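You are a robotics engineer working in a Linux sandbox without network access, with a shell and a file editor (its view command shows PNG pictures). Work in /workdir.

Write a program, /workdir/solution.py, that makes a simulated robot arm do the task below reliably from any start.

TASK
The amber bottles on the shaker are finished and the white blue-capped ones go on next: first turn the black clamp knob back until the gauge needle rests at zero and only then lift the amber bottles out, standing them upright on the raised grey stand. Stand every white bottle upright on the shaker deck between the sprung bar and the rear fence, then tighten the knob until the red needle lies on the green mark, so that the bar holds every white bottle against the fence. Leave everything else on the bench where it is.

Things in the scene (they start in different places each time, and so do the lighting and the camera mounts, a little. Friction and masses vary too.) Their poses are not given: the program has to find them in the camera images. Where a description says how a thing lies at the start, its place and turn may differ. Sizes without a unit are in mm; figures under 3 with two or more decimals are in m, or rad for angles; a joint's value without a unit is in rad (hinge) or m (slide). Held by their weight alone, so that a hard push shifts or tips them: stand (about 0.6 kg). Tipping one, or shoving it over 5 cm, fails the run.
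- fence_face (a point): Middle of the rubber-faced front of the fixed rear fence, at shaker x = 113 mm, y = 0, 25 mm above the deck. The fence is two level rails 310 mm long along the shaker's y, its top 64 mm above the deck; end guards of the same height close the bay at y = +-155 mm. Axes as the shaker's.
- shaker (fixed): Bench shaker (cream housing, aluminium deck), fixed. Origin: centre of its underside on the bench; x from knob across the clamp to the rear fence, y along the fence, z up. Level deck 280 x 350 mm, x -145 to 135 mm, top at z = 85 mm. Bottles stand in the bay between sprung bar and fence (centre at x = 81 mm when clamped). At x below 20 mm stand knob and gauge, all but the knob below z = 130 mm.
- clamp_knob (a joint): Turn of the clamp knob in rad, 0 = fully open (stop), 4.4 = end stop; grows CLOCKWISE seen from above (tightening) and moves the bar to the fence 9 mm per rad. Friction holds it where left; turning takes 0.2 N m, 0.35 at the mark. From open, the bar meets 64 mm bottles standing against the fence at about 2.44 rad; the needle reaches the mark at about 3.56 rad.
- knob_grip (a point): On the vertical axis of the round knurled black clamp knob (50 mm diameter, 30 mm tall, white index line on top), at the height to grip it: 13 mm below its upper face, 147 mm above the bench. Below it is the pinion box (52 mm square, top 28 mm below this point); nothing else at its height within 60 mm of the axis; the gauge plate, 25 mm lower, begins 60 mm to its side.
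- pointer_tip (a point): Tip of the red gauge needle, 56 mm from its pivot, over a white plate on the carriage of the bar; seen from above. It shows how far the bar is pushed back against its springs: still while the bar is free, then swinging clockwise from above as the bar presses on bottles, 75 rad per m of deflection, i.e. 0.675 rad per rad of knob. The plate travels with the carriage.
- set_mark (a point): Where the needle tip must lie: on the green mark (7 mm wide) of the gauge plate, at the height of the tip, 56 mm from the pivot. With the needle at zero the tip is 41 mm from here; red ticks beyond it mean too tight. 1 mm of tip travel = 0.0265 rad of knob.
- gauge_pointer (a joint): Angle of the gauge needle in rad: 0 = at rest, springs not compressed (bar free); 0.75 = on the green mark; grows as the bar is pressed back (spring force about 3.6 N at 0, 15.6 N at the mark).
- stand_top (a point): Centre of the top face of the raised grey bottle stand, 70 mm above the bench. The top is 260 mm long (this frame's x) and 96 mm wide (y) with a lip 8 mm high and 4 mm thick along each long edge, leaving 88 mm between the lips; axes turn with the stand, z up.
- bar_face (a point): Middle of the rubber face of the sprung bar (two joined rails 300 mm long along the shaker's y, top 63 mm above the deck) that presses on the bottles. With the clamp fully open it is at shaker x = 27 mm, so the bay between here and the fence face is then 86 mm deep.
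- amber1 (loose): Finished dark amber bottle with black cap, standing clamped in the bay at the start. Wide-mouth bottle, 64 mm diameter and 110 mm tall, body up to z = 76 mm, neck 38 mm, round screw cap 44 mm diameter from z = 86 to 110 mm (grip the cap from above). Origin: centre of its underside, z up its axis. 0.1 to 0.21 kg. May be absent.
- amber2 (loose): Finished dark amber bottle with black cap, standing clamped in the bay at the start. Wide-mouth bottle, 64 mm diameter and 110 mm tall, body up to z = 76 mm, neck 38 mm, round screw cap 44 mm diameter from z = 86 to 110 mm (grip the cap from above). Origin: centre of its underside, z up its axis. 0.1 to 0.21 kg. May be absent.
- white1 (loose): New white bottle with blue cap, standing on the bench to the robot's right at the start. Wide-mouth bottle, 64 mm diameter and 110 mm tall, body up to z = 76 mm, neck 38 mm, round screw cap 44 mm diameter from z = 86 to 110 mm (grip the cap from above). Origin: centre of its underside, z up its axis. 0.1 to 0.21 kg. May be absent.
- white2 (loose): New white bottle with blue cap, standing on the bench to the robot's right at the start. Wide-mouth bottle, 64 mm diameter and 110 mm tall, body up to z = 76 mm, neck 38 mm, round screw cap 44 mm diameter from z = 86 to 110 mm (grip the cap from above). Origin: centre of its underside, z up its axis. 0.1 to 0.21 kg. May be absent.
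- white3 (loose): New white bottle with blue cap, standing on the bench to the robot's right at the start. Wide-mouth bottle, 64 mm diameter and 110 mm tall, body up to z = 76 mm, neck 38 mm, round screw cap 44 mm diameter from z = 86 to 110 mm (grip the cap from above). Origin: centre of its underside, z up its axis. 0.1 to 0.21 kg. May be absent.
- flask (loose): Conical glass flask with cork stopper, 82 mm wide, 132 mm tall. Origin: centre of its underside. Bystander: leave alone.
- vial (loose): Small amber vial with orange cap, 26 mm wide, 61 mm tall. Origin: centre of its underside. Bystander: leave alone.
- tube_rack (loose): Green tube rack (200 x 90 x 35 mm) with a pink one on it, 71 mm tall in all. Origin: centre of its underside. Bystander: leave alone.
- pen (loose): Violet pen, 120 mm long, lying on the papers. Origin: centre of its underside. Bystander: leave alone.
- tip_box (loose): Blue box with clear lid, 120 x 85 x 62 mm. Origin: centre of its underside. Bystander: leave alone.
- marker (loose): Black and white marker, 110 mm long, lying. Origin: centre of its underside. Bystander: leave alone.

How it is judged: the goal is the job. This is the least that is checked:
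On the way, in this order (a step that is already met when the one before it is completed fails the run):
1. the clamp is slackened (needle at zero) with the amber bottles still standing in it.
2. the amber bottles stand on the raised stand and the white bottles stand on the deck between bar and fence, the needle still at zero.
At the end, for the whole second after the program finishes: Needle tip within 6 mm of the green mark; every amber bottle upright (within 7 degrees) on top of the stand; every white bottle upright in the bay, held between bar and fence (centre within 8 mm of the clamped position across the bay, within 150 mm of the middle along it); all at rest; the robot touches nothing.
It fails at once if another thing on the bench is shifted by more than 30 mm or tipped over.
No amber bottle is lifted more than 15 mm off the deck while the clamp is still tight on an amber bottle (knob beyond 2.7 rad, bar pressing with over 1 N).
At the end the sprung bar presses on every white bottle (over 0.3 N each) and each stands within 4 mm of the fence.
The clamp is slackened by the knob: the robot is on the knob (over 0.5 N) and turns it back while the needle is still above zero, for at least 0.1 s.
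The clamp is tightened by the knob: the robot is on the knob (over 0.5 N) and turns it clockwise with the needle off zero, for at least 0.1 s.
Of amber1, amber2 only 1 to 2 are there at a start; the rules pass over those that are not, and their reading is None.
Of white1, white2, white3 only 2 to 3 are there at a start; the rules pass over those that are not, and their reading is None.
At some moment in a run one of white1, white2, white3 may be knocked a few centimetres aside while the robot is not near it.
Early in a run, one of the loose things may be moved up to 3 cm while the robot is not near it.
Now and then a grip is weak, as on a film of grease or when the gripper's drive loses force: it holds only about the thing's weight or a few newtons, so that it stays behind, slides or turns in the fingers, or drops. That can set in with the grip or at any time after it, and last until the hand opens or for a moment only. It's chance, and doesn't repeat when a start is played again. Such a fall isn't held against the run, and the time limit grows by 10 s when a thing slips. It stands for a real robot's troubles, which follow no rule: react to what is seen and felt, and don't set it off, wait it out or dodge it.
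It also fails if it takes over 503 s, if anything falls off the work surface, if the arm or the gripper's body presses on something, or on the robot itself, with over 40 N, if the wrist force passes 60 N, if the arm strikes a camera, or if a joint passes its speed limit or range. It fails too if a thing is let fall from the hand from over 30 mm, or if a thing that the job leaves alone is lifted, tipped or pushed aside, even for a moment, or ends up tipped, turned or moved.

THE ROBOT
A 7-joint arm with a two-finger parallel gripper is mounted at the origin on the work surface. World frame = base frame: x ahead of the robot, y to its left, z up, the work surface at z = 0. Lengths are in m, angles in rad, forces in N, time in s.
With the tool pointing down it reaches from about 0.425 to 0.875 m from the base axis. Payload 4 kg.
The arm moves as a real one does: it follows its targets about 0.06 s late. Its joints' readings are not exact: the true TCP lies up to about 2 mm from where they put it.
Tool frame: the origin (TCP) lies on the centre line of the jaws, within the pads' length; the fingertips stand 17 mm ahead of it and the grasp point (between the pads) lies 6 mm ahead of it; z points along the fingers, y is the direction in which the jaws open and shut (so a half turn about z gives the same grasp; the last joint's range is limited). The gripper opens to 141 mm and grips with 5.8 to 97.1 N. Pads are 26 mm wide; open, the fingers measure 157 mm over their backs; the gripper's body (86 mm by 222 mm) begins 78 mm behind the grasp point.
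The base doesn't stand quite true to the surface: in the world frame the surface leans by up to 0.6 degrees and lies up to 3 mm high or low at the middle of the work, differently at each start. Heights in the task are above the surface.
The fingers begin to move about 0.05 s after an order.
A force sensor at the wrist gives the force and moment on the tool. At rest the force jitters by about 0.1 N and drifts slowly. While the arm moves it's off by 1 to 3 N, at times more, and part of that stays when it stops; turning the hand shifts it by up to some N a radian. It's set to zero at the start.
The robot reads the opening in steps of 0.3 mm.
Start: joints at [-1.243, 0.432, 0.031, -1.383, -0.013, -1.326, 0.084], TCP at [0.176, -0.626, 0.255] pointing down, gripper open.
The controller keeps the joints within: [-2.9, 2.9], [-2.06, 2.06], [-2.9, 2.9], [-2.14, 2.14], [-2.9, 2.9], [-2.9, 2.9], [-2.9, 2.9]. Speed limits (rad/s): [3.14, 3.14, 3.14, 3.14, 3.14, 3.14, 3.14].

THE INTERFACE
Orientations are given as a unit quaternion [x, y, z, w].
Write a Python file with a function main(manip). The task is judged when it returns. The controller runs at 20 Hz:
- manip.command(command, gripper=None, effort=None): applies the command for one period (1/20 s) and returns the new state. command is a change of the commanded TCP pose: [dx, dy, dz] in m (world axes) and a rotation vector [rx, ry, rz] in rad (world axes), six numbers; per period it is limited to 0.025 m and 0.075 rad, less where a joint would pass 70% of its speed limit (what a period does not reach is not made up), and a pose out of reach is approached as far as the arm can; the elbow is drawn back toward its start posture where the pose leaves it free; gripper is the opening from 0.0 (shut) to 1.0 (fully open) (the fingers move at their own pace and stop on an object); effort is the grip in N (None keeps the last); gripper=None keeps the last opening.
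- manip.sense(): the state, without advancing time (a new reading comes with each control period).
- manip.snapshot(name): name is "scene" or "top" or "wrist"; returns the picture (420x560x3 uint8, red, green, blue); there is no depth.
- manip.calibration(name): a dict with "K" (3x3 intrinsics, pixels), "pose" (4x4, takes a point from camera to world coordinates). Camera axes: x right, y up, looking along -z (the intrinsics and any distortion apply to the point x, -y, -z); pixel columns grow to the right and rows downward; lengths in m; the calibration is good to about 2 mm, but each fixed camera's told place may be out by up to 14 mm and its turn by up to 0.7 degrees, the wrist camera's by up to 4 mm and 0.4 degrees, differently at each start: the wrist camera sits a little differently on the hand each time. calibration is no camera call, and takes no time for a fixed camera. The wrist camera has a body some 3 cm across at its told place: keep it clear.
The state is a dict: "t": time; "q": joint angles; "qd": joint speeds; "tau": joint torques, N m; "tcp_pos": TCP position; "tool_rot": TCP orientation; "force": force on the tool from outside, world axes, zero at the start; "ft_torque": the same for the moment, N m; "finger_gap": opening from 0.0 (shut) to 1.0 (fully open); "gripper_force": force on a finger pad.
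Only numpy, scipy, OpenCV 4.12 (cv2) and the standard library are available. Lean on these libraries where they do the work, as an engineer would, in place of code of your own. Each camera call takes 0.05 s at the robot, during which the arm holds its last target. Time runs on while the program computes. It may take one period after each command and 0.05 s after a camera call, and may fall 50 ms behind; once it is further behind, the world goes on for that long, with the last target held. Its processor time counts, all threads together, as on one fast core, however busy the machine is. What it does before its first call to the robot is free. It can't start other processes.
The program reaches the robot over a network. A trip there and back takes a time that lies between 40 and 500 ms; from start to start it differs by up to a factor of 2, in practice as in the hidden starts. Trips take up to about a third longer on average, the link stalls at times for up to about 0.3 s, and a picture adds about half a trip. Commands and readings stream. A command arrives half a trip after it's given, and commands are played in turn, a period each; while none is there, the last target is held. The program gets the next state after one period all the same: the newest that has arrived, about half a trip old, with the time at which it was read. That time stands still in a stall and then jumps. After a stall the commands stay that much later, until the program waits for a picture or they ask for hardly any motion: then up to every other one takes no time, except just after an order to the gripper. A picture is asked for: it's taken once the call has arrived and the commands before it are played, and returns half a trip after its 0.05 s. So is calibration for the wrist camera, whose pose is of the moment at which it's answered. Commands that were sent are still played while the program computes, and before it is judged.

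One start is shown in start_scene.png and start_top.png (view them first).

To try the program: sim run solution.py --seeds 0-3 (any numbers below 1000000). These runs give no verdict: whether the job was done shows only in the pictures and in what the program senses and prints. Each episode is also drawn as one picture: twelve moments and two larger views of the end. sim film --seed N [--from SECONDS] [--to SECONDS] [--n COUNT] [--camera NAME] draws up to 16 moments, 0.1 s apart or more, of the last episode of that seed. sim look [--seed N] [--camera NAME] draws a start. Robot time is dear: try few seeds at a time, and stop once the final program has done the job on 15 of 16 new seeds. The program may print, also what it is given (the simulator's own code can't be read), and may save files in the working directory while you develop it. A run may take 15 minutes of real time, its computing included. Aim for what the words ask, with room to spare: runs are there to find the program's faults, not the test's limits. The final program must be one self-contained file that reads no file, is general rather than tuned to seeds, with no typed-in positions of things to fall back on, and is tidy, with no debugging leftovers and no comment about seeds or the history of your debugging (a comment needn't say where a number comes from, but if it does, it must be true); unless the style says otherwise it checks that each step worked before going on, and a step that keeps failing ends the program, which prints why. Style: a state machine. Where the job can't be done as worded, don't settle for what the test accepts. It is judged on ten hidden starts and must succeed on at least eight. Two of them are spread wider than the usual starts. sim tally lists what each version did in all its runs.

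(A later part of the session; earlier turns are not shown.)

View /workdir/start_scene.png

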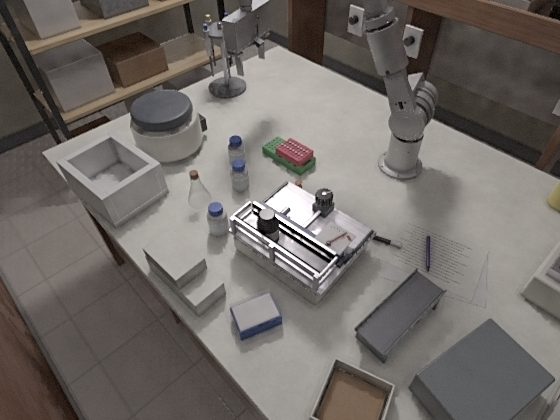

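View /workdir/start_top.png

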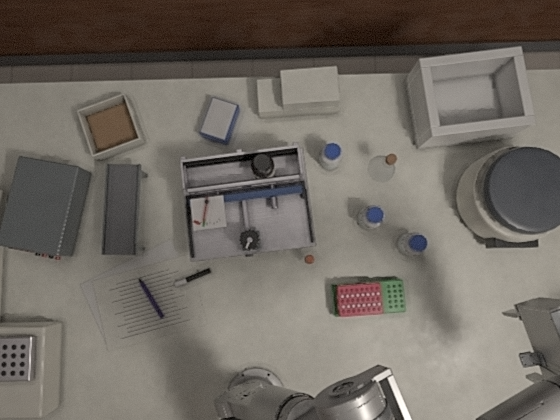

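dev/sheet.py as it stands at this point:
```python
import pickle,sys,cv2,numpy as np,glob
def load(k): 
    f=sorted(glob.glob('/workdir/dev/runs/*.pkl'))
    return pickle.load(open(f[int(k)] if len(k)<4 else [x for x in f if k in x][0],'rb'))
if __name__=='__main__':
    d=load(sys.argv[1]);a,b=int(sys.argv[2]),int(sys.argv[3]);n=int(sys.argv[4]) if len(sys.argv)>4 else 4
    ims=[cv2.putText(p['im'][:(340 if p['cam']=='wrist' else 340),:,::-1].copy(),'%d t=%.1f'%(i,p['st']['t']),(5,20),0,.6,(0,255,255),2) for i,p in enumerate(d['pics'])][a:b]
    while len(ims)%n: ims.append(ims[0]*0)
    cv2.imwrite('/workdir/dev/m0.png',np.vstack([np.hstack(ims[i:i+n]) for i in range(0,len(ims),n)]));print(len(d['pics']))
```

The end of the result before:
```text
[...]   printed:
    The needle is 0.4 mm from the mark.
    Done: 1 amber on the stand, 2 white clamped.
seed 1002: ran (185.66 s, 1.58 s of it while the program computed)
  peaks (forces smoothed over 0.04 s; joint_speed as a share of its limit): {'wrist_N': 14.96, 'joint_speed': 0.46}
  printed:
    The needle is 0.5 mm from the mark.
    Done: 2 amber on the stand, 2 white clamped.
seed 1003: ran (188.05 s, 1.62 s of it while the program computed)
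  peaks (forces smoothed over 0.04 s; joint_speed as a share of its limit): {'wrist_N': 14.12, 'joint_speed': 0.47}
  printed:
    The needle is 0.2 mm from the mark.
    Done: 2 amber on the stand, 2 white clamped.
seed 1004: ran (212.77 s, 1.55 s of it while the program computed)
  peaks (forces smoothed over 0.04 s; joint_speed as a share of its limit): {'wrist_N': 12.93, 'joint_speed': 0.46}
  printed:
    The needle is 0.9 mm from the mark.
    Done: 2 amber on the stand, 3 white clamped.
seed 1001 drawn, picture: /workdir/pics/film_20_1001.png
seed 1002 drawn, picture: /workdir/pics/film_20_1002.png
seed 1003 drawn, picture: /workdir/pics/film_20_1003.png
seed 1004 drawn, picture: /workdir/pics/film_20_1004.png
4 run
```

```bash
cd /workdir; cat > dev/ends.py <<'E'
import sys,glob,cv2,numpy as np
ims=[]
for s in sys.argv[1:]:
    im=cv2.imread(sorted(glob.glob(f'/workdir/pics/film_*_{s}.png'))[-1])
    first=cv2.resize(im[:225,:300],(450,338));last=cv2.resize(im[450:675,900:],(450,338));e=im[675:1013]
    ims.append(cv2.putText(np.hstack([first,last,e]),s,(5,325),0,.9,(0,255,255),2))
cv2.imwrite('/workdir/dev/m0.png',np.vstack(ims))
E
python3 dev/ends.py 1001 1002 1003 1004
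```

View /workdir/dev/m0.png

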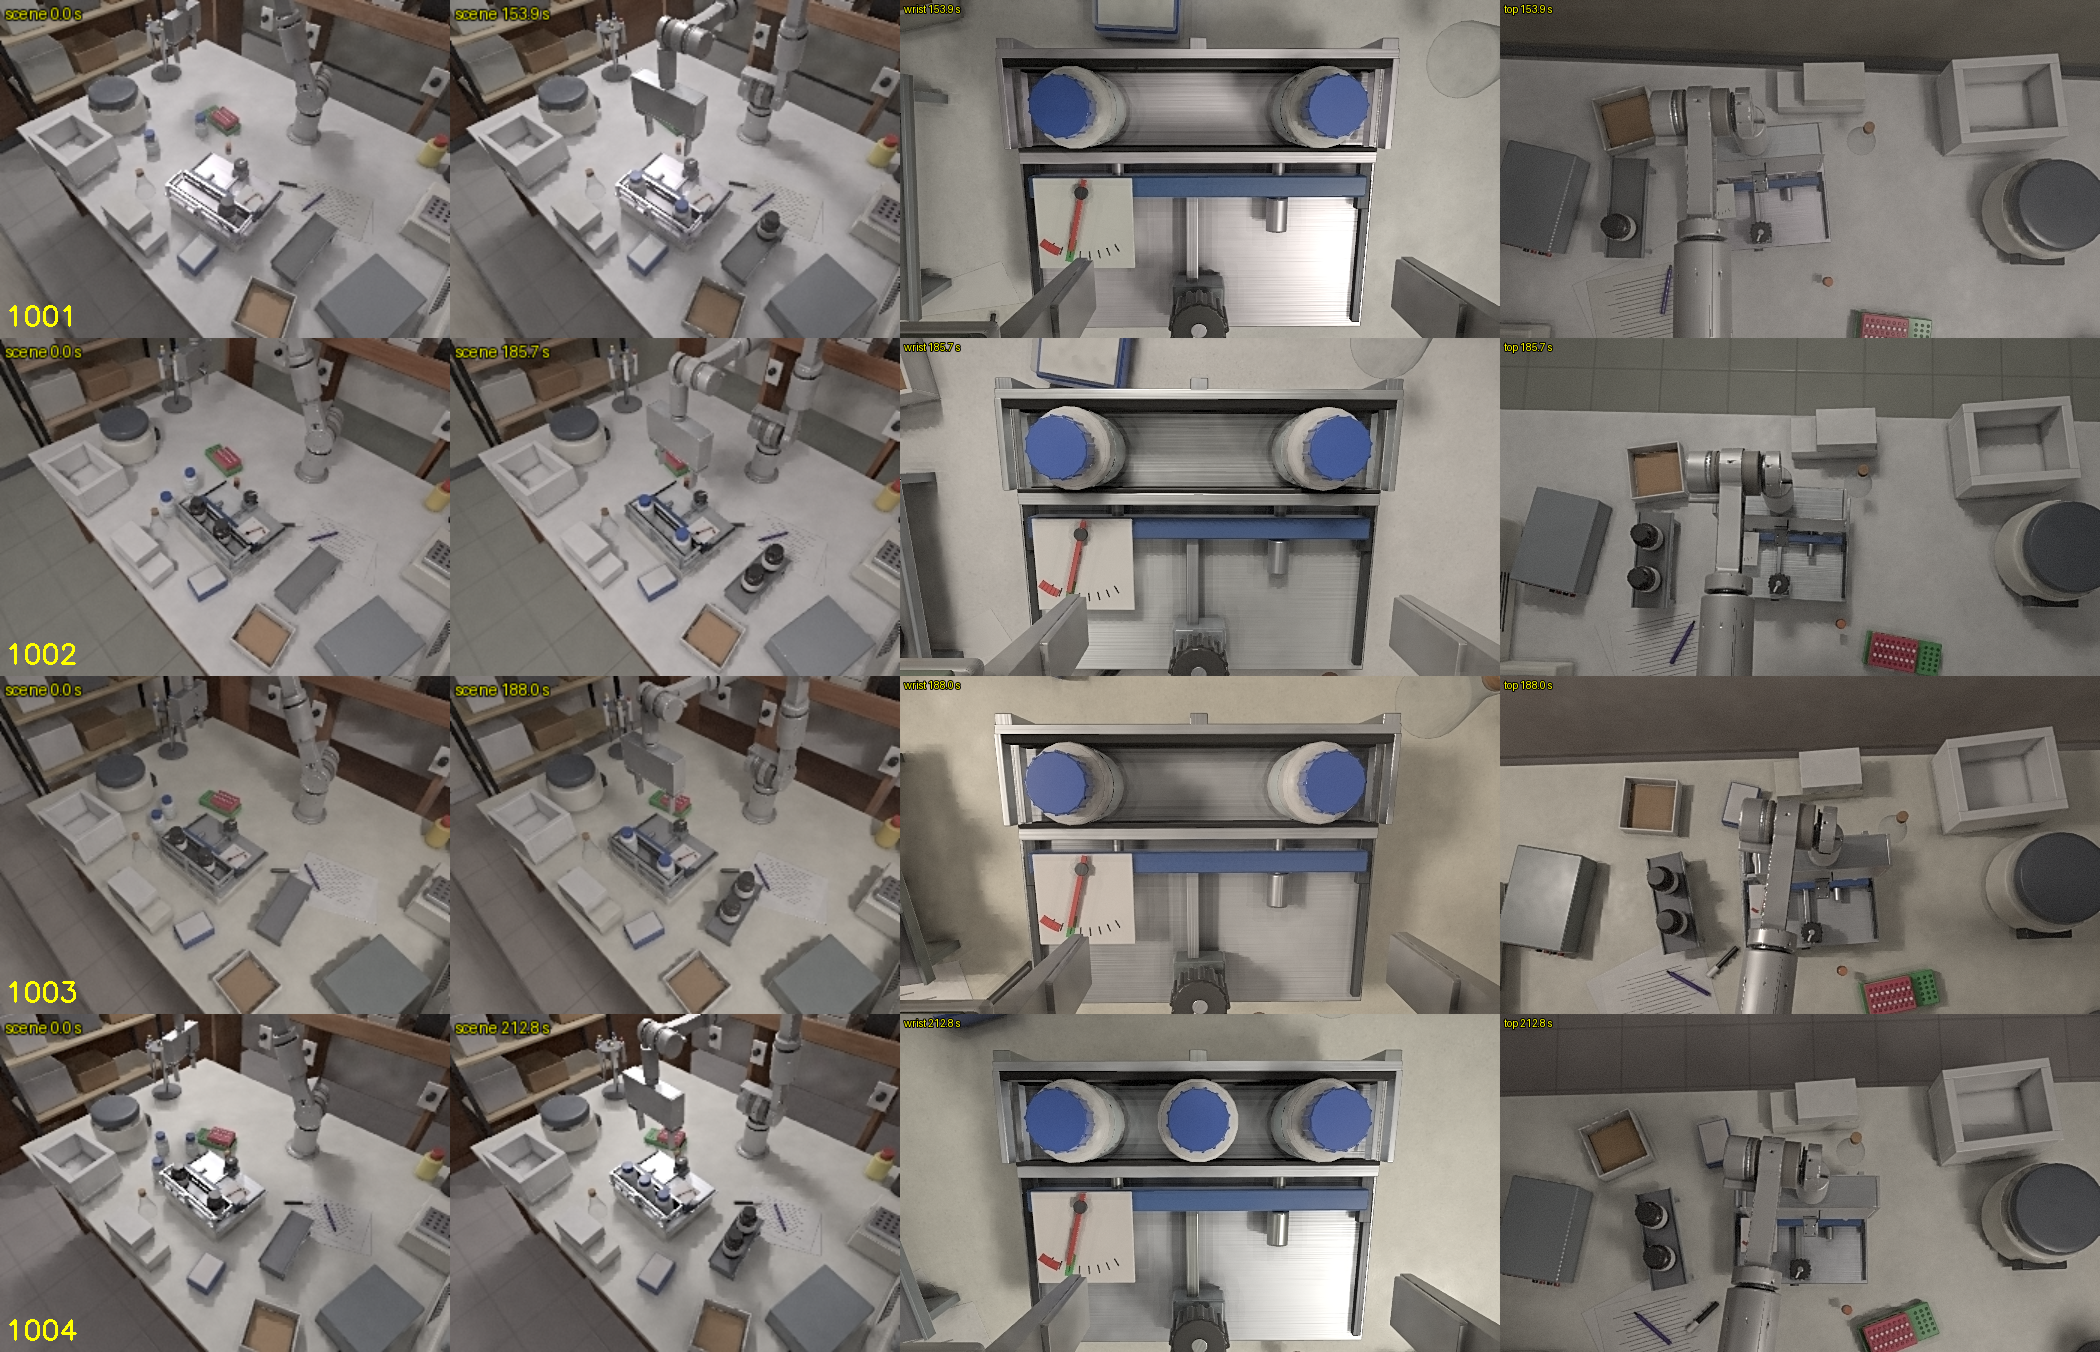

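```bash
cd /workdir; md5sum solution.py; wc -l solution.py; sim tally | tail -8; sim run solution.py --seeds 1005-1008; python3 dev/ends.py 1005 1006 1007 1008
```

View /workdir/dev/m0.png

```text
af6bc28f1f1b9f400a492da80f5ffedc  solution.py
1290 solution.py
version 2, dev/probe1.py: 1 runs, on seeds 1; peak wrist force 4 N, highest fall 0 mm, largest shift of a thing to be left alone 0 mm
version 3, dev/try.py: 1 runs, on seeds 2; peak wrist force 31 N, highest fall 0 mm, largest shift of a thing to be left alone 0 mm
version 4, dev/try.py: 3 runs, on seeds 6,13,24; peak wrist force 15 N, highest fall 0 mm, largest shift of a thing to be left alone 0 mm
version 5, dev/try_drop.py: 2 runs, on seeds 4,12; peak wrist force 21 N, highest fall 131 mm, largest shift of a thing to be left alone 34 mm
version 6, dev/try_drop.py: 2 runs, on seeds 2-3; peak wrist force 13 N, highest fall 71 mm, largest shift of a thing to be left alone 0 mm
version 7, dev/try_drop.py: 2 runs, on seeds 2,17; peak wrist force 14 N, highest fall 72 mm, largest shift of a thing to be left alone 0 mm
version 8, dev/try.py: 4 runs, on seeds 35,38-39,41; peak wrist force 17 N, highest fall 0 mm, largest shift of a thing to be left alone 0 mm
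version 9, solution.py as it stands: 4 runs, on seeds 1001-1004; peak wrist force 15 N, highest fall 0 mm, largest shift of a thing to be left alone 0 mm
seed 1005: ran (191.81 s, 1.54 s of it while the program computed)
  peaks (forces smoothed over 0.04 s; joint_speed as a share of its limit): {'wrist_N': 20.21, 'joint_speed': 0.53}
  printed:
    110 s, LIFT: the grip has weakened to 9 N
    The needle is 0.4 mm from the mark.
    Done: 1 amber on the stand, 3 white clamped.
seed 1006: ran (259.45 s, 1.91 s of it while the program computed)
  peaks (forces smoothed over 0.04 s; joint_speed as a share of its limit): {'wrist_N': 18.95, 'joint_speed': 0.5}
  printed:
    126 s, LIFT: the grip has weakened to 6 N
    168 s, LIFT: the grip has weakened to 4 N
    The needle is 0.4 mm from the mark.
    Done: 2 amber on the stand, 3 white clamped.
seed 1007: ran (218.17 s, 1.57 s of it while the program computed)
  peaks (forces smoothed over 0.04 s; joint_speed as a share of its limit): {'wrist_N': 14.94, 'joint_speed': 0.49}
  printed:
    156 s, LIFT: the grip has weakened to 14 N
    The needle is 1.1 mm from the mark.
    Done: 1 amber on the stand, 3 white clamped.
seed 1008: ran (165.67 s, 1.59 s of it while the program computed)
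  peaks (forces smoothed over 0.04 s; joint_speed as a share of its limit): {'wrist_N': 10.96, 'joint_speed': 0.49}
  printed:
    The needle is 1.4 mm from the mark.
    Done: 1 amber on the stand, 2 white clamped.
seed 1005 drawn, picture: /workdir/pics/film_24_1005.png
seed 1006 drawn, picture: /workdir/pics/film_24_1006.png
seed 1007 drawn, picture: /workdir/pics/film_24_1007.png
seed 1008 drawn, picture: /workdir/pics/film_24_1008.png
4 run
```

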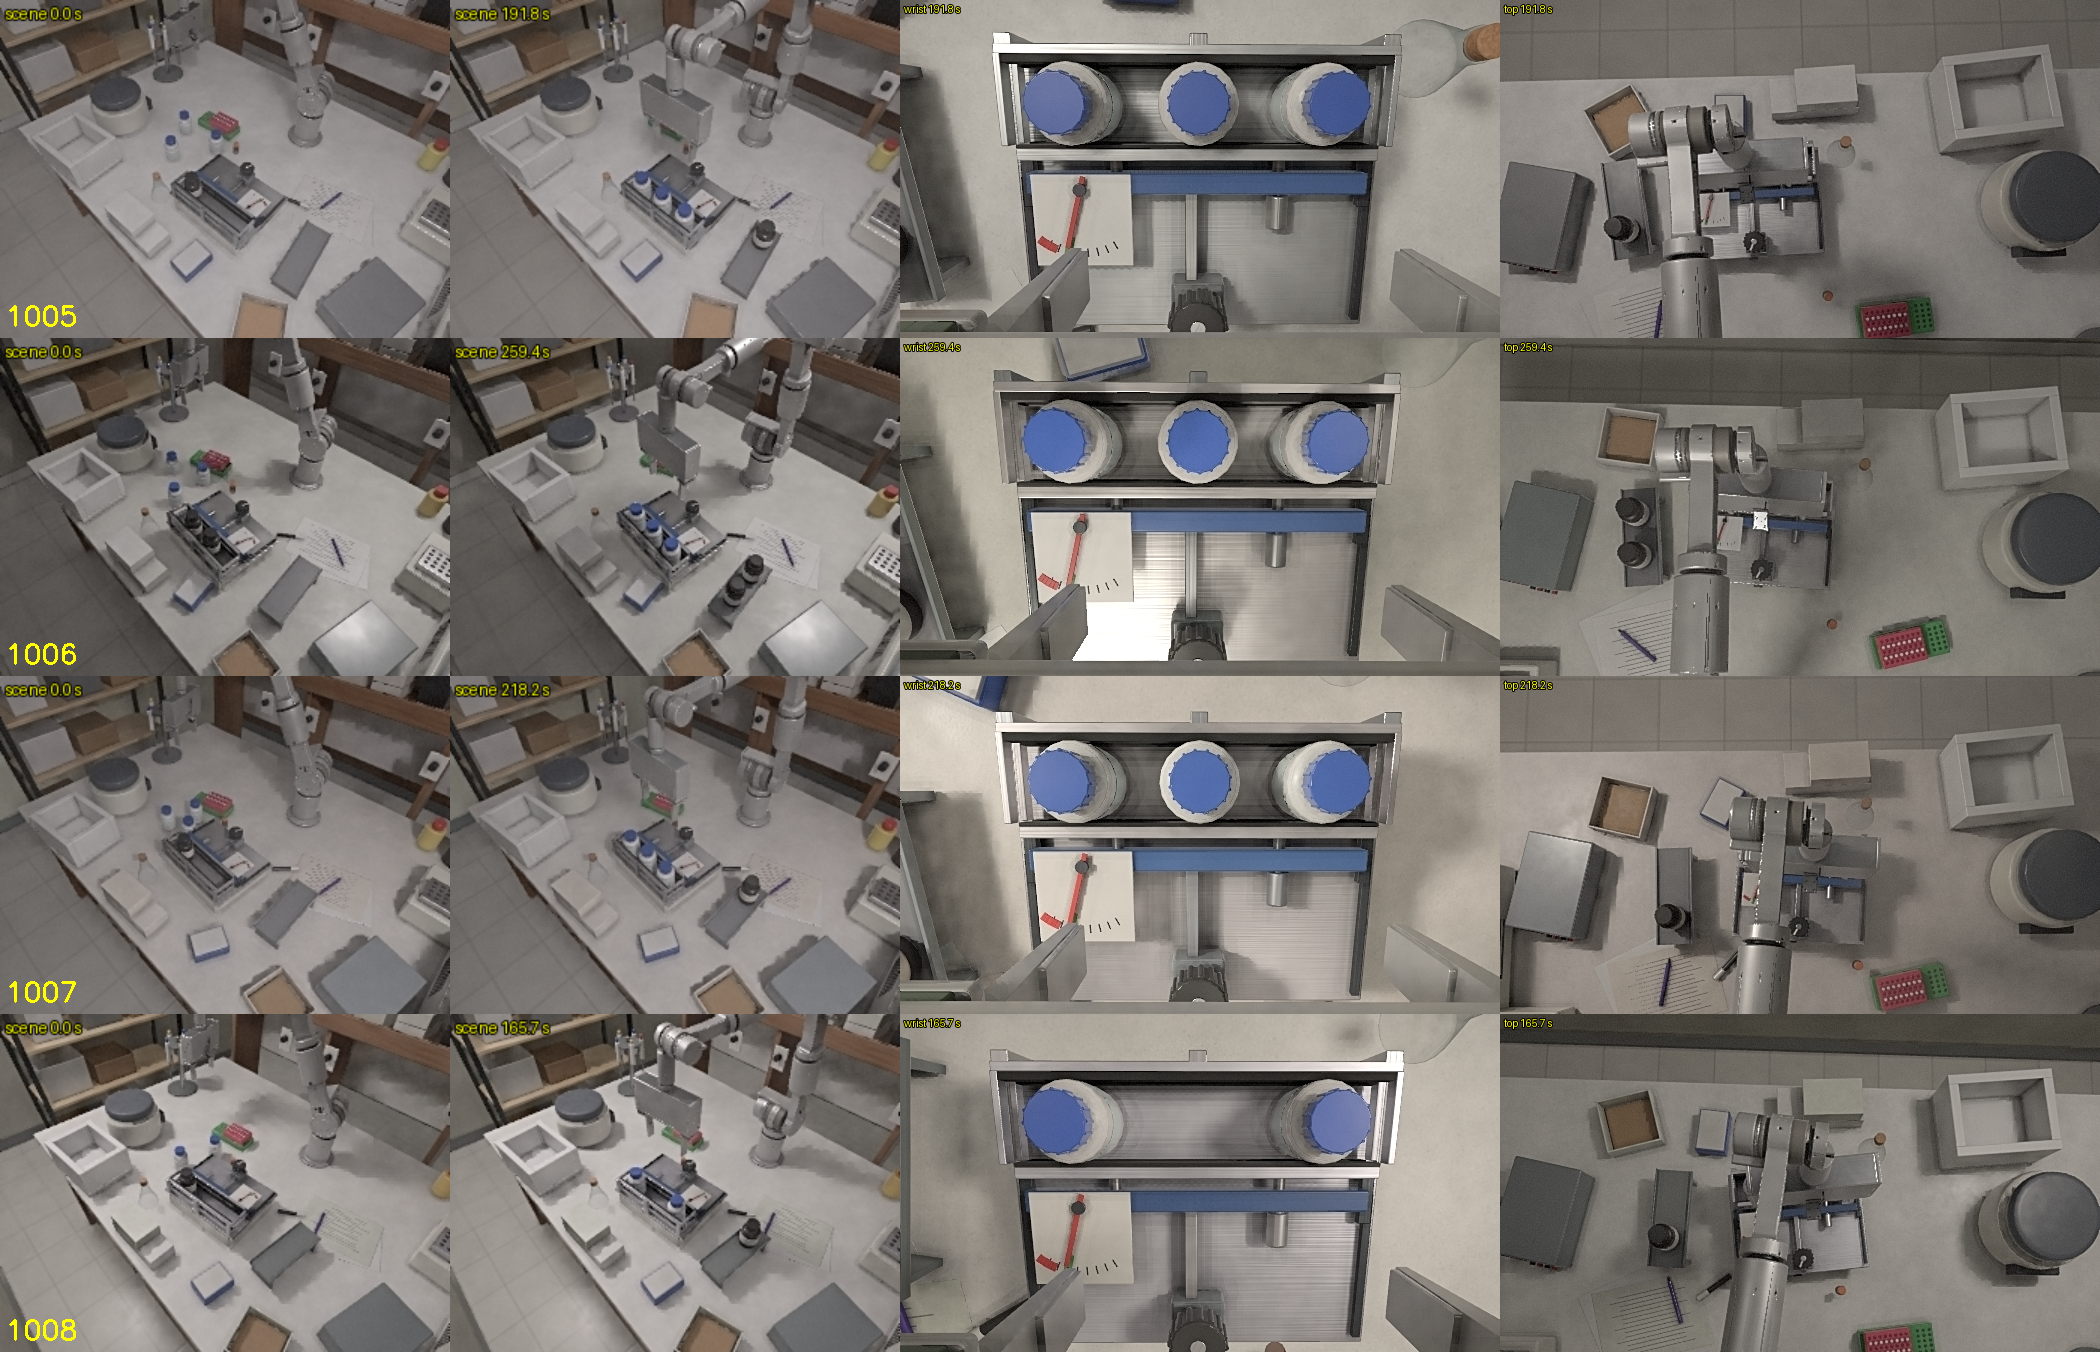

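```bash
cd /workdir && md5sum solution.py && sim run solution.py --seeds 1009-1012 2>&1 | tail -150
```

```text
af6bc28f1f1b9f400a492da80f5ffedc  solution.py
seed 1009: ran (166.76 s, 1.52 s of it while the program computed)
  peaks (forces smoothed over 0.04 s; joint_speed as a share of its limit): {'wrist_N': 12.56, 'joint_speed': 0.47}
  printed:
    The needle is 0.1 mm from the mark.
    Done: 1 amber on the stand, 2 white clamped.
seed 1010: ran (178.75 s, 1.65 s of it while the program computed)
  peaks (forces smoothed over 0.04 s; joint_speed as a share of its limit): {'wrist_N': 15.12, 'joint_speed': 0.53}
  printed:
    The needle is 0.6 mm from the mark.
    Done: 2 amber on the stand, 2 white clamped.
seed 1011: ran (162.61 s, 1.57 s of it while the program computed)
  peaks (forces smoothed over 0.04 s; joint_speed as a share of its limit): {'wrist_N': 12.98, 'joint_speed': 0.53}
  printed:
    The needle is 0.6 mm from the mark.
    Done: 1 amber on the stand, 2 white clamped.
seed 1012: ran (208.42 s, 1.67 s of it while the program computed)
  peaks (forces smoothed over 0.04 s; joint_speed as a share of its limit): {'wrist_N': 15.07, 'joint_speed': 0.52}
  printed:
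    119 s, LIFT: the grip has weakened to 16 N
    The needle is 1.4 mm from the mark.
    Done: 2 amber on the stand, 2 white clamped.
seed 1009 drawn, picture: /workdir/pics/film_28_1009.png
seed 1010 drawn, picture: /workdir/pics/film_28_1010.png
seed 1011 drawn, picture: /workdir/pics/film_28_1011.png
seed 1012 drawn, picture: /workdir/pics/film_28_1012.png
4 run
```

```bash
cd /workdir && python3 dev/ends.py 1009 1010 1011 1012
```

View /workdir/dev/m0.png

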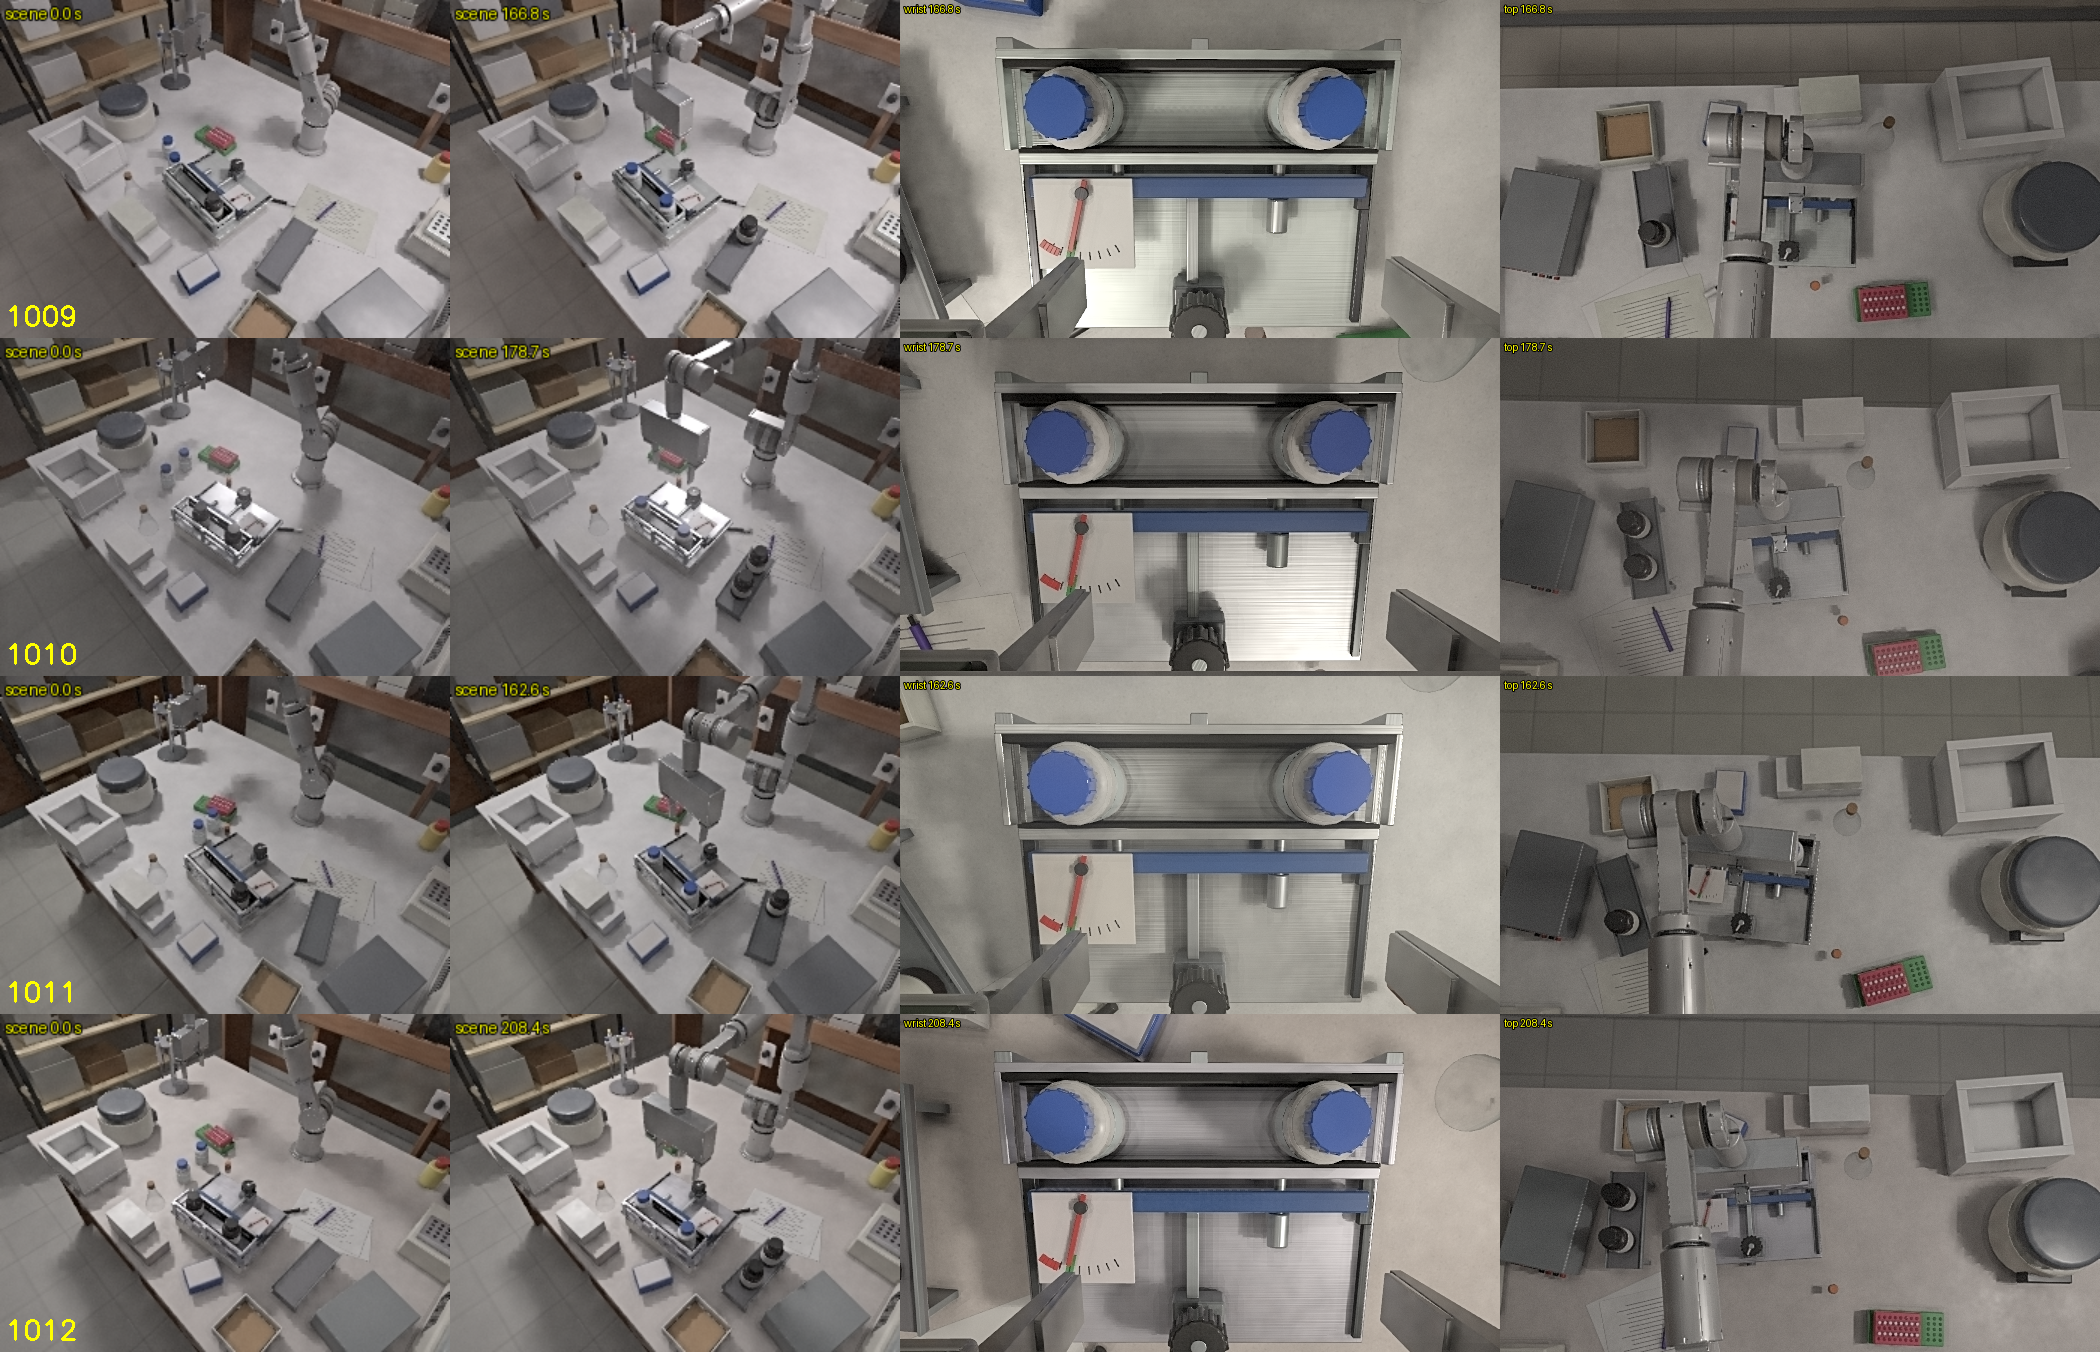

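```bash
cd /workdir && sim run solution.py --seeds 1013-1016 2>&1 | tail -150 && python3 dev/ends.py 1013 1014 1015 1016
```

```text
seed 1013: ran (161.5 s, 1.52 s of it while the program computed)
  peaks (forces smoothed over 0.04 s; joint_speed as a share of its limit): {'wrist_N': 18.13, 'joint_speed': 0.48}
  printed:
    The needle is 0.1 mm from the mark.
    Done: 1 amber on the stand, 2 white clamped.
seed 1014: ran (190.12 s, 1.53 s of it while the program computed)
  peaks (forces smoothed over 0.04 s; joint_speed as a share of its limit): {'wrist_N': 15.53, 'joint_speed': 0.49}
  printed:
    96 s, LIFT: the grip has weakened to 14 N
    The needle is 1.1 mm from the mark.
    Done: 1 amber on the stand, 2 white clamped.
seed 1015: ran (162.82 s, 1.43 s of it while the program computed)
  peaks (forces smoothed over 0.04 s; joint_speed as a share of its limit): {'wrist_N': 13.5, 'joint_speed': 0.54}
  printed:
    The needle is 0.6 mm from the mark.
    Done: 1 amber on the stand, 2 white clamped.
seed 1016: ran (228.87 s, 1.53 s of it while the program computed)
  peaks (forces smoothed over 0.04 s; joint_speed as a share of its limit): {'wrist_N': 13.17, 'joint_speed': 0.5}
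  printed:
    The needle is 1.1 mm from the mark.
    Done: 2 amber on the stand, 3 white clamped.
seed 1013 drawn, picture: /workdir/pics/film_32_1013.png
seed 1014 drawn, picture: /workdir/pics/film_32_1014.png
seed 1015 drawn, picture: /workdir/pics/film_32_1015.png
seed 1016 drawn, picture: /workdir/pics/film_32_1016.png
4 run
```

View /workdir/dev/m0.png

```bash
cd /workdir && sim tally; md5sum solution.py; grep -nEi "seed|debug|dbg|open\(|pickle|imwrite|TODO" solution.py; grep -nE "^(import|from) " solution.py
```

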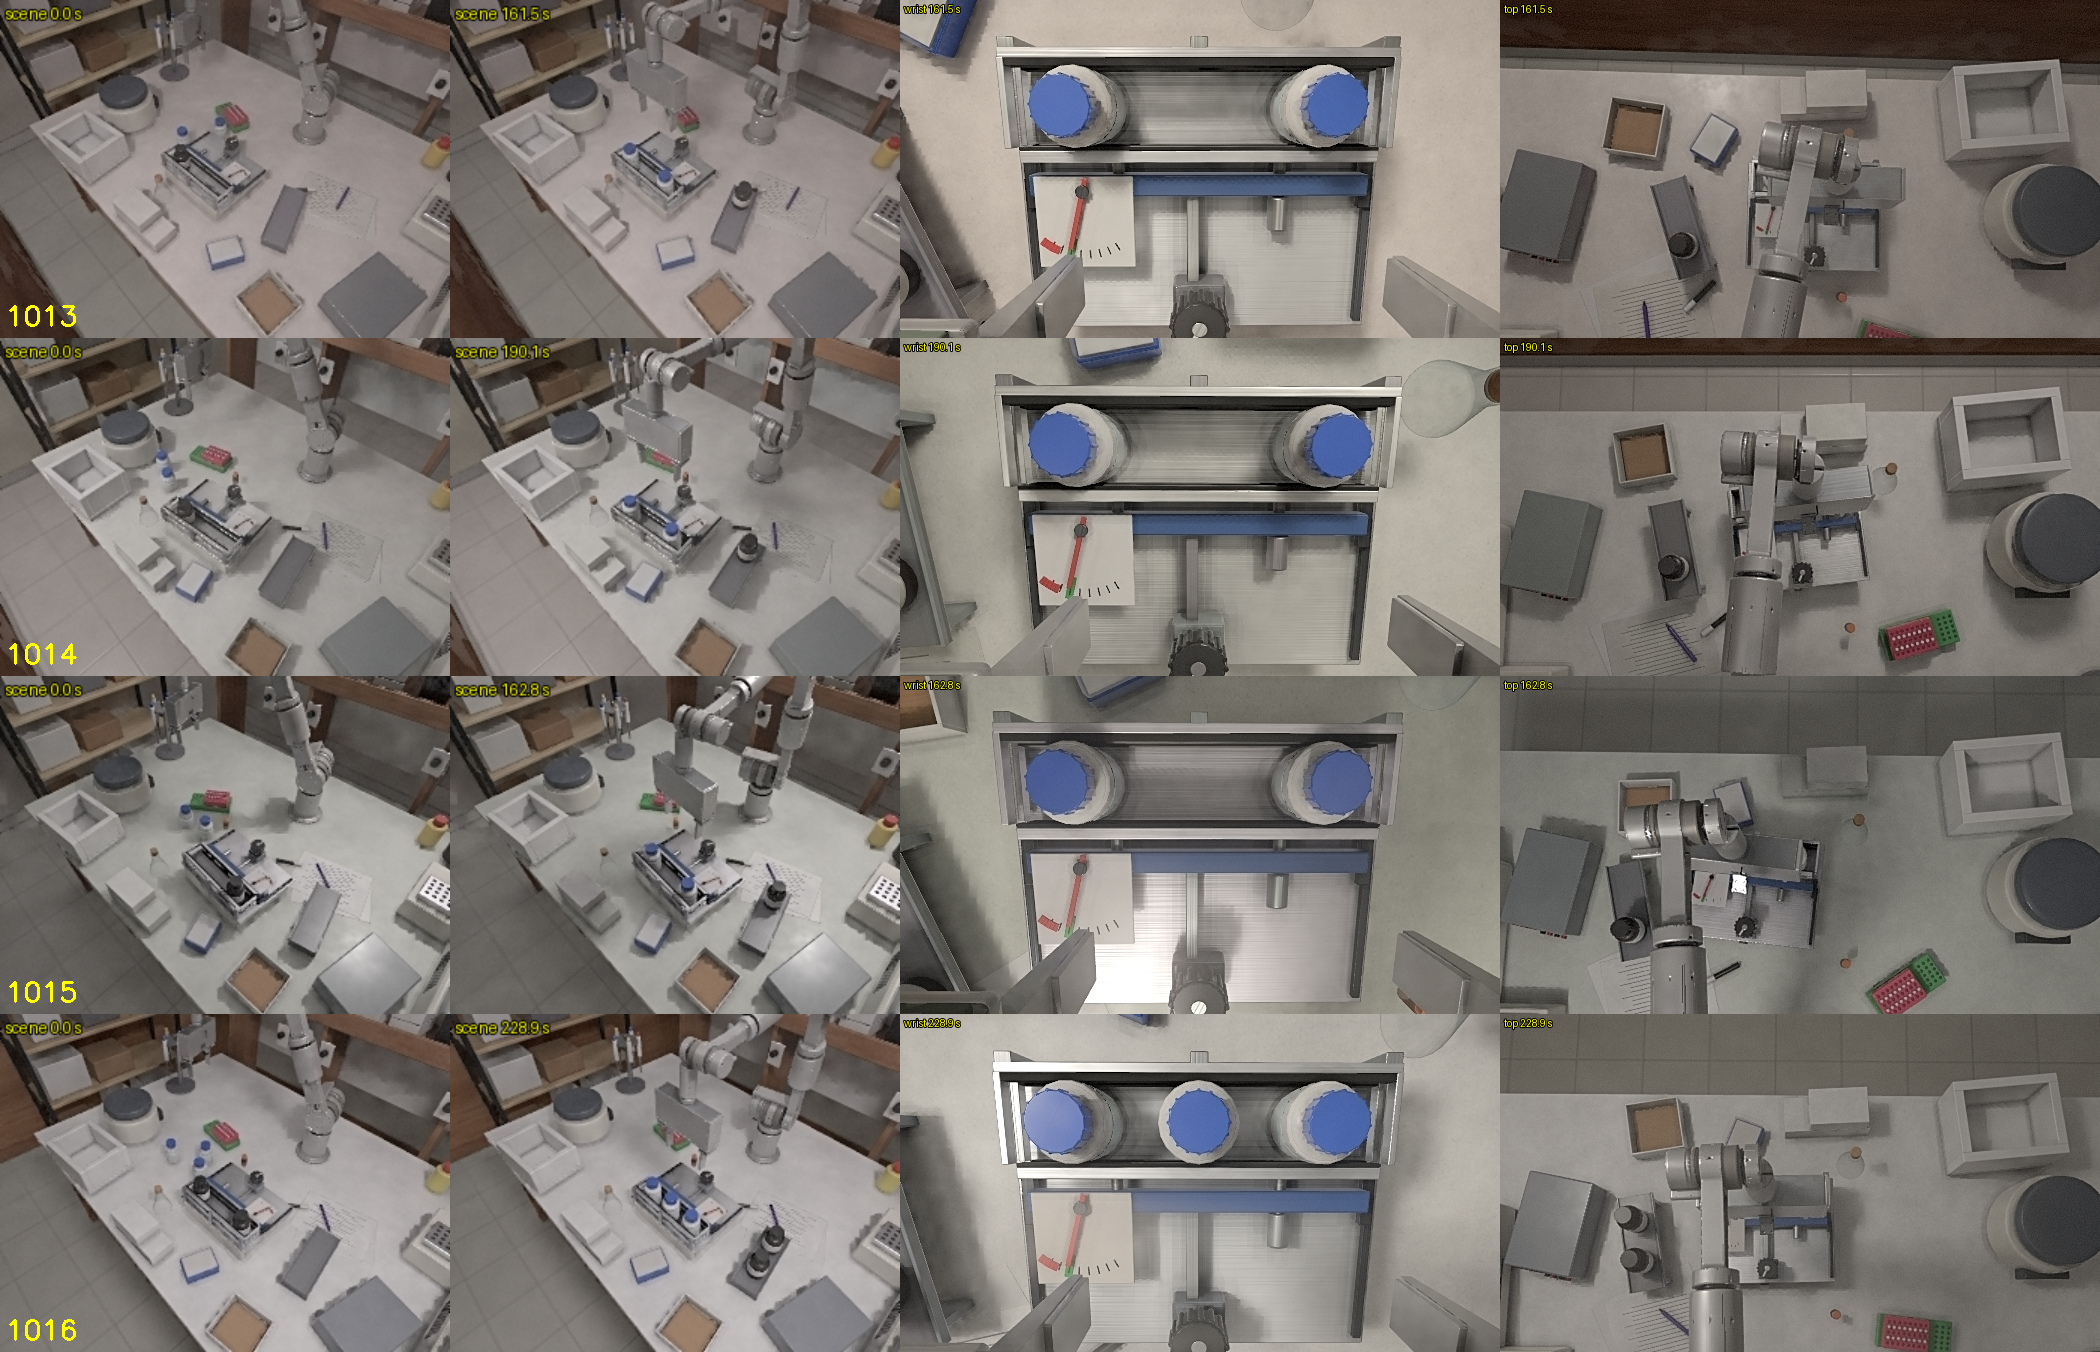

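```text
version 1, dev/probe0.py: 1 runs, on seeds 1; peak wrist force 0 N, highest fall 0 mm, largest shift of a thing to be left alone 0 mm
version 2, dev/probe1.py: 1 runs, on seeds 1; peak wrist force 4 N, highest fall 0 mm, largest shift of a thing to be left alone 0 mm
version 3, dev/try.py: 1 runs, on seeds 2; peak wrist force 31 N, highest fall 0 mm, largest shift of a thing to be left alone 0 mm
version 4, dev/try.py: 3 runs, on seeds 6,13,24; peak wrist force 15 N, highest fall 0 mm, largest shift of a thing to be left alone 0 mm
version 5, dev/try_drop.py: 2 runs, on seeds 4,12; peak wrist force 21 N, highest fall 131 mm, largest shift of a thing to be left alone 34 mm
version 6, dev/try_drop.py: 2 runs, on seeds 2-3; peak wrist force 13 N, highest fall 71 mm, largest shift of a thing to be left alone 0 mm
version 7, dev/try_drop.py: 2 runs, on seeds 2,17; peak wrist force 14 N, highest fall 72 mm, largest shift of a thing to be left alone 0 mm
version 8, dev/try.py: 4 runs, on seeds 35,38-39,41; peak wrist force 17 N, highest fall 0 mm, largest shift of a thing to be left alone 0 mm
version 9, solution.py as it stands: 16 runs, on seeds 1001-1016; peak wrist force 20 N, highest fall 0 mm, largest shift of a thing to be left alone 0 mm
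af6bc28f1f1b9f400a492da80f5ffedc  solution.py
7:from collections import Counter
8:from dataclasses import dataclass
9:from enum import Enum, auto
10:from itertools import product
12:import cv2
13:import numpy as np
14:from scipy import ndimage
15:from scipy.optimize import least_squares
16:from scipy.spatial.transform import Rotation
```

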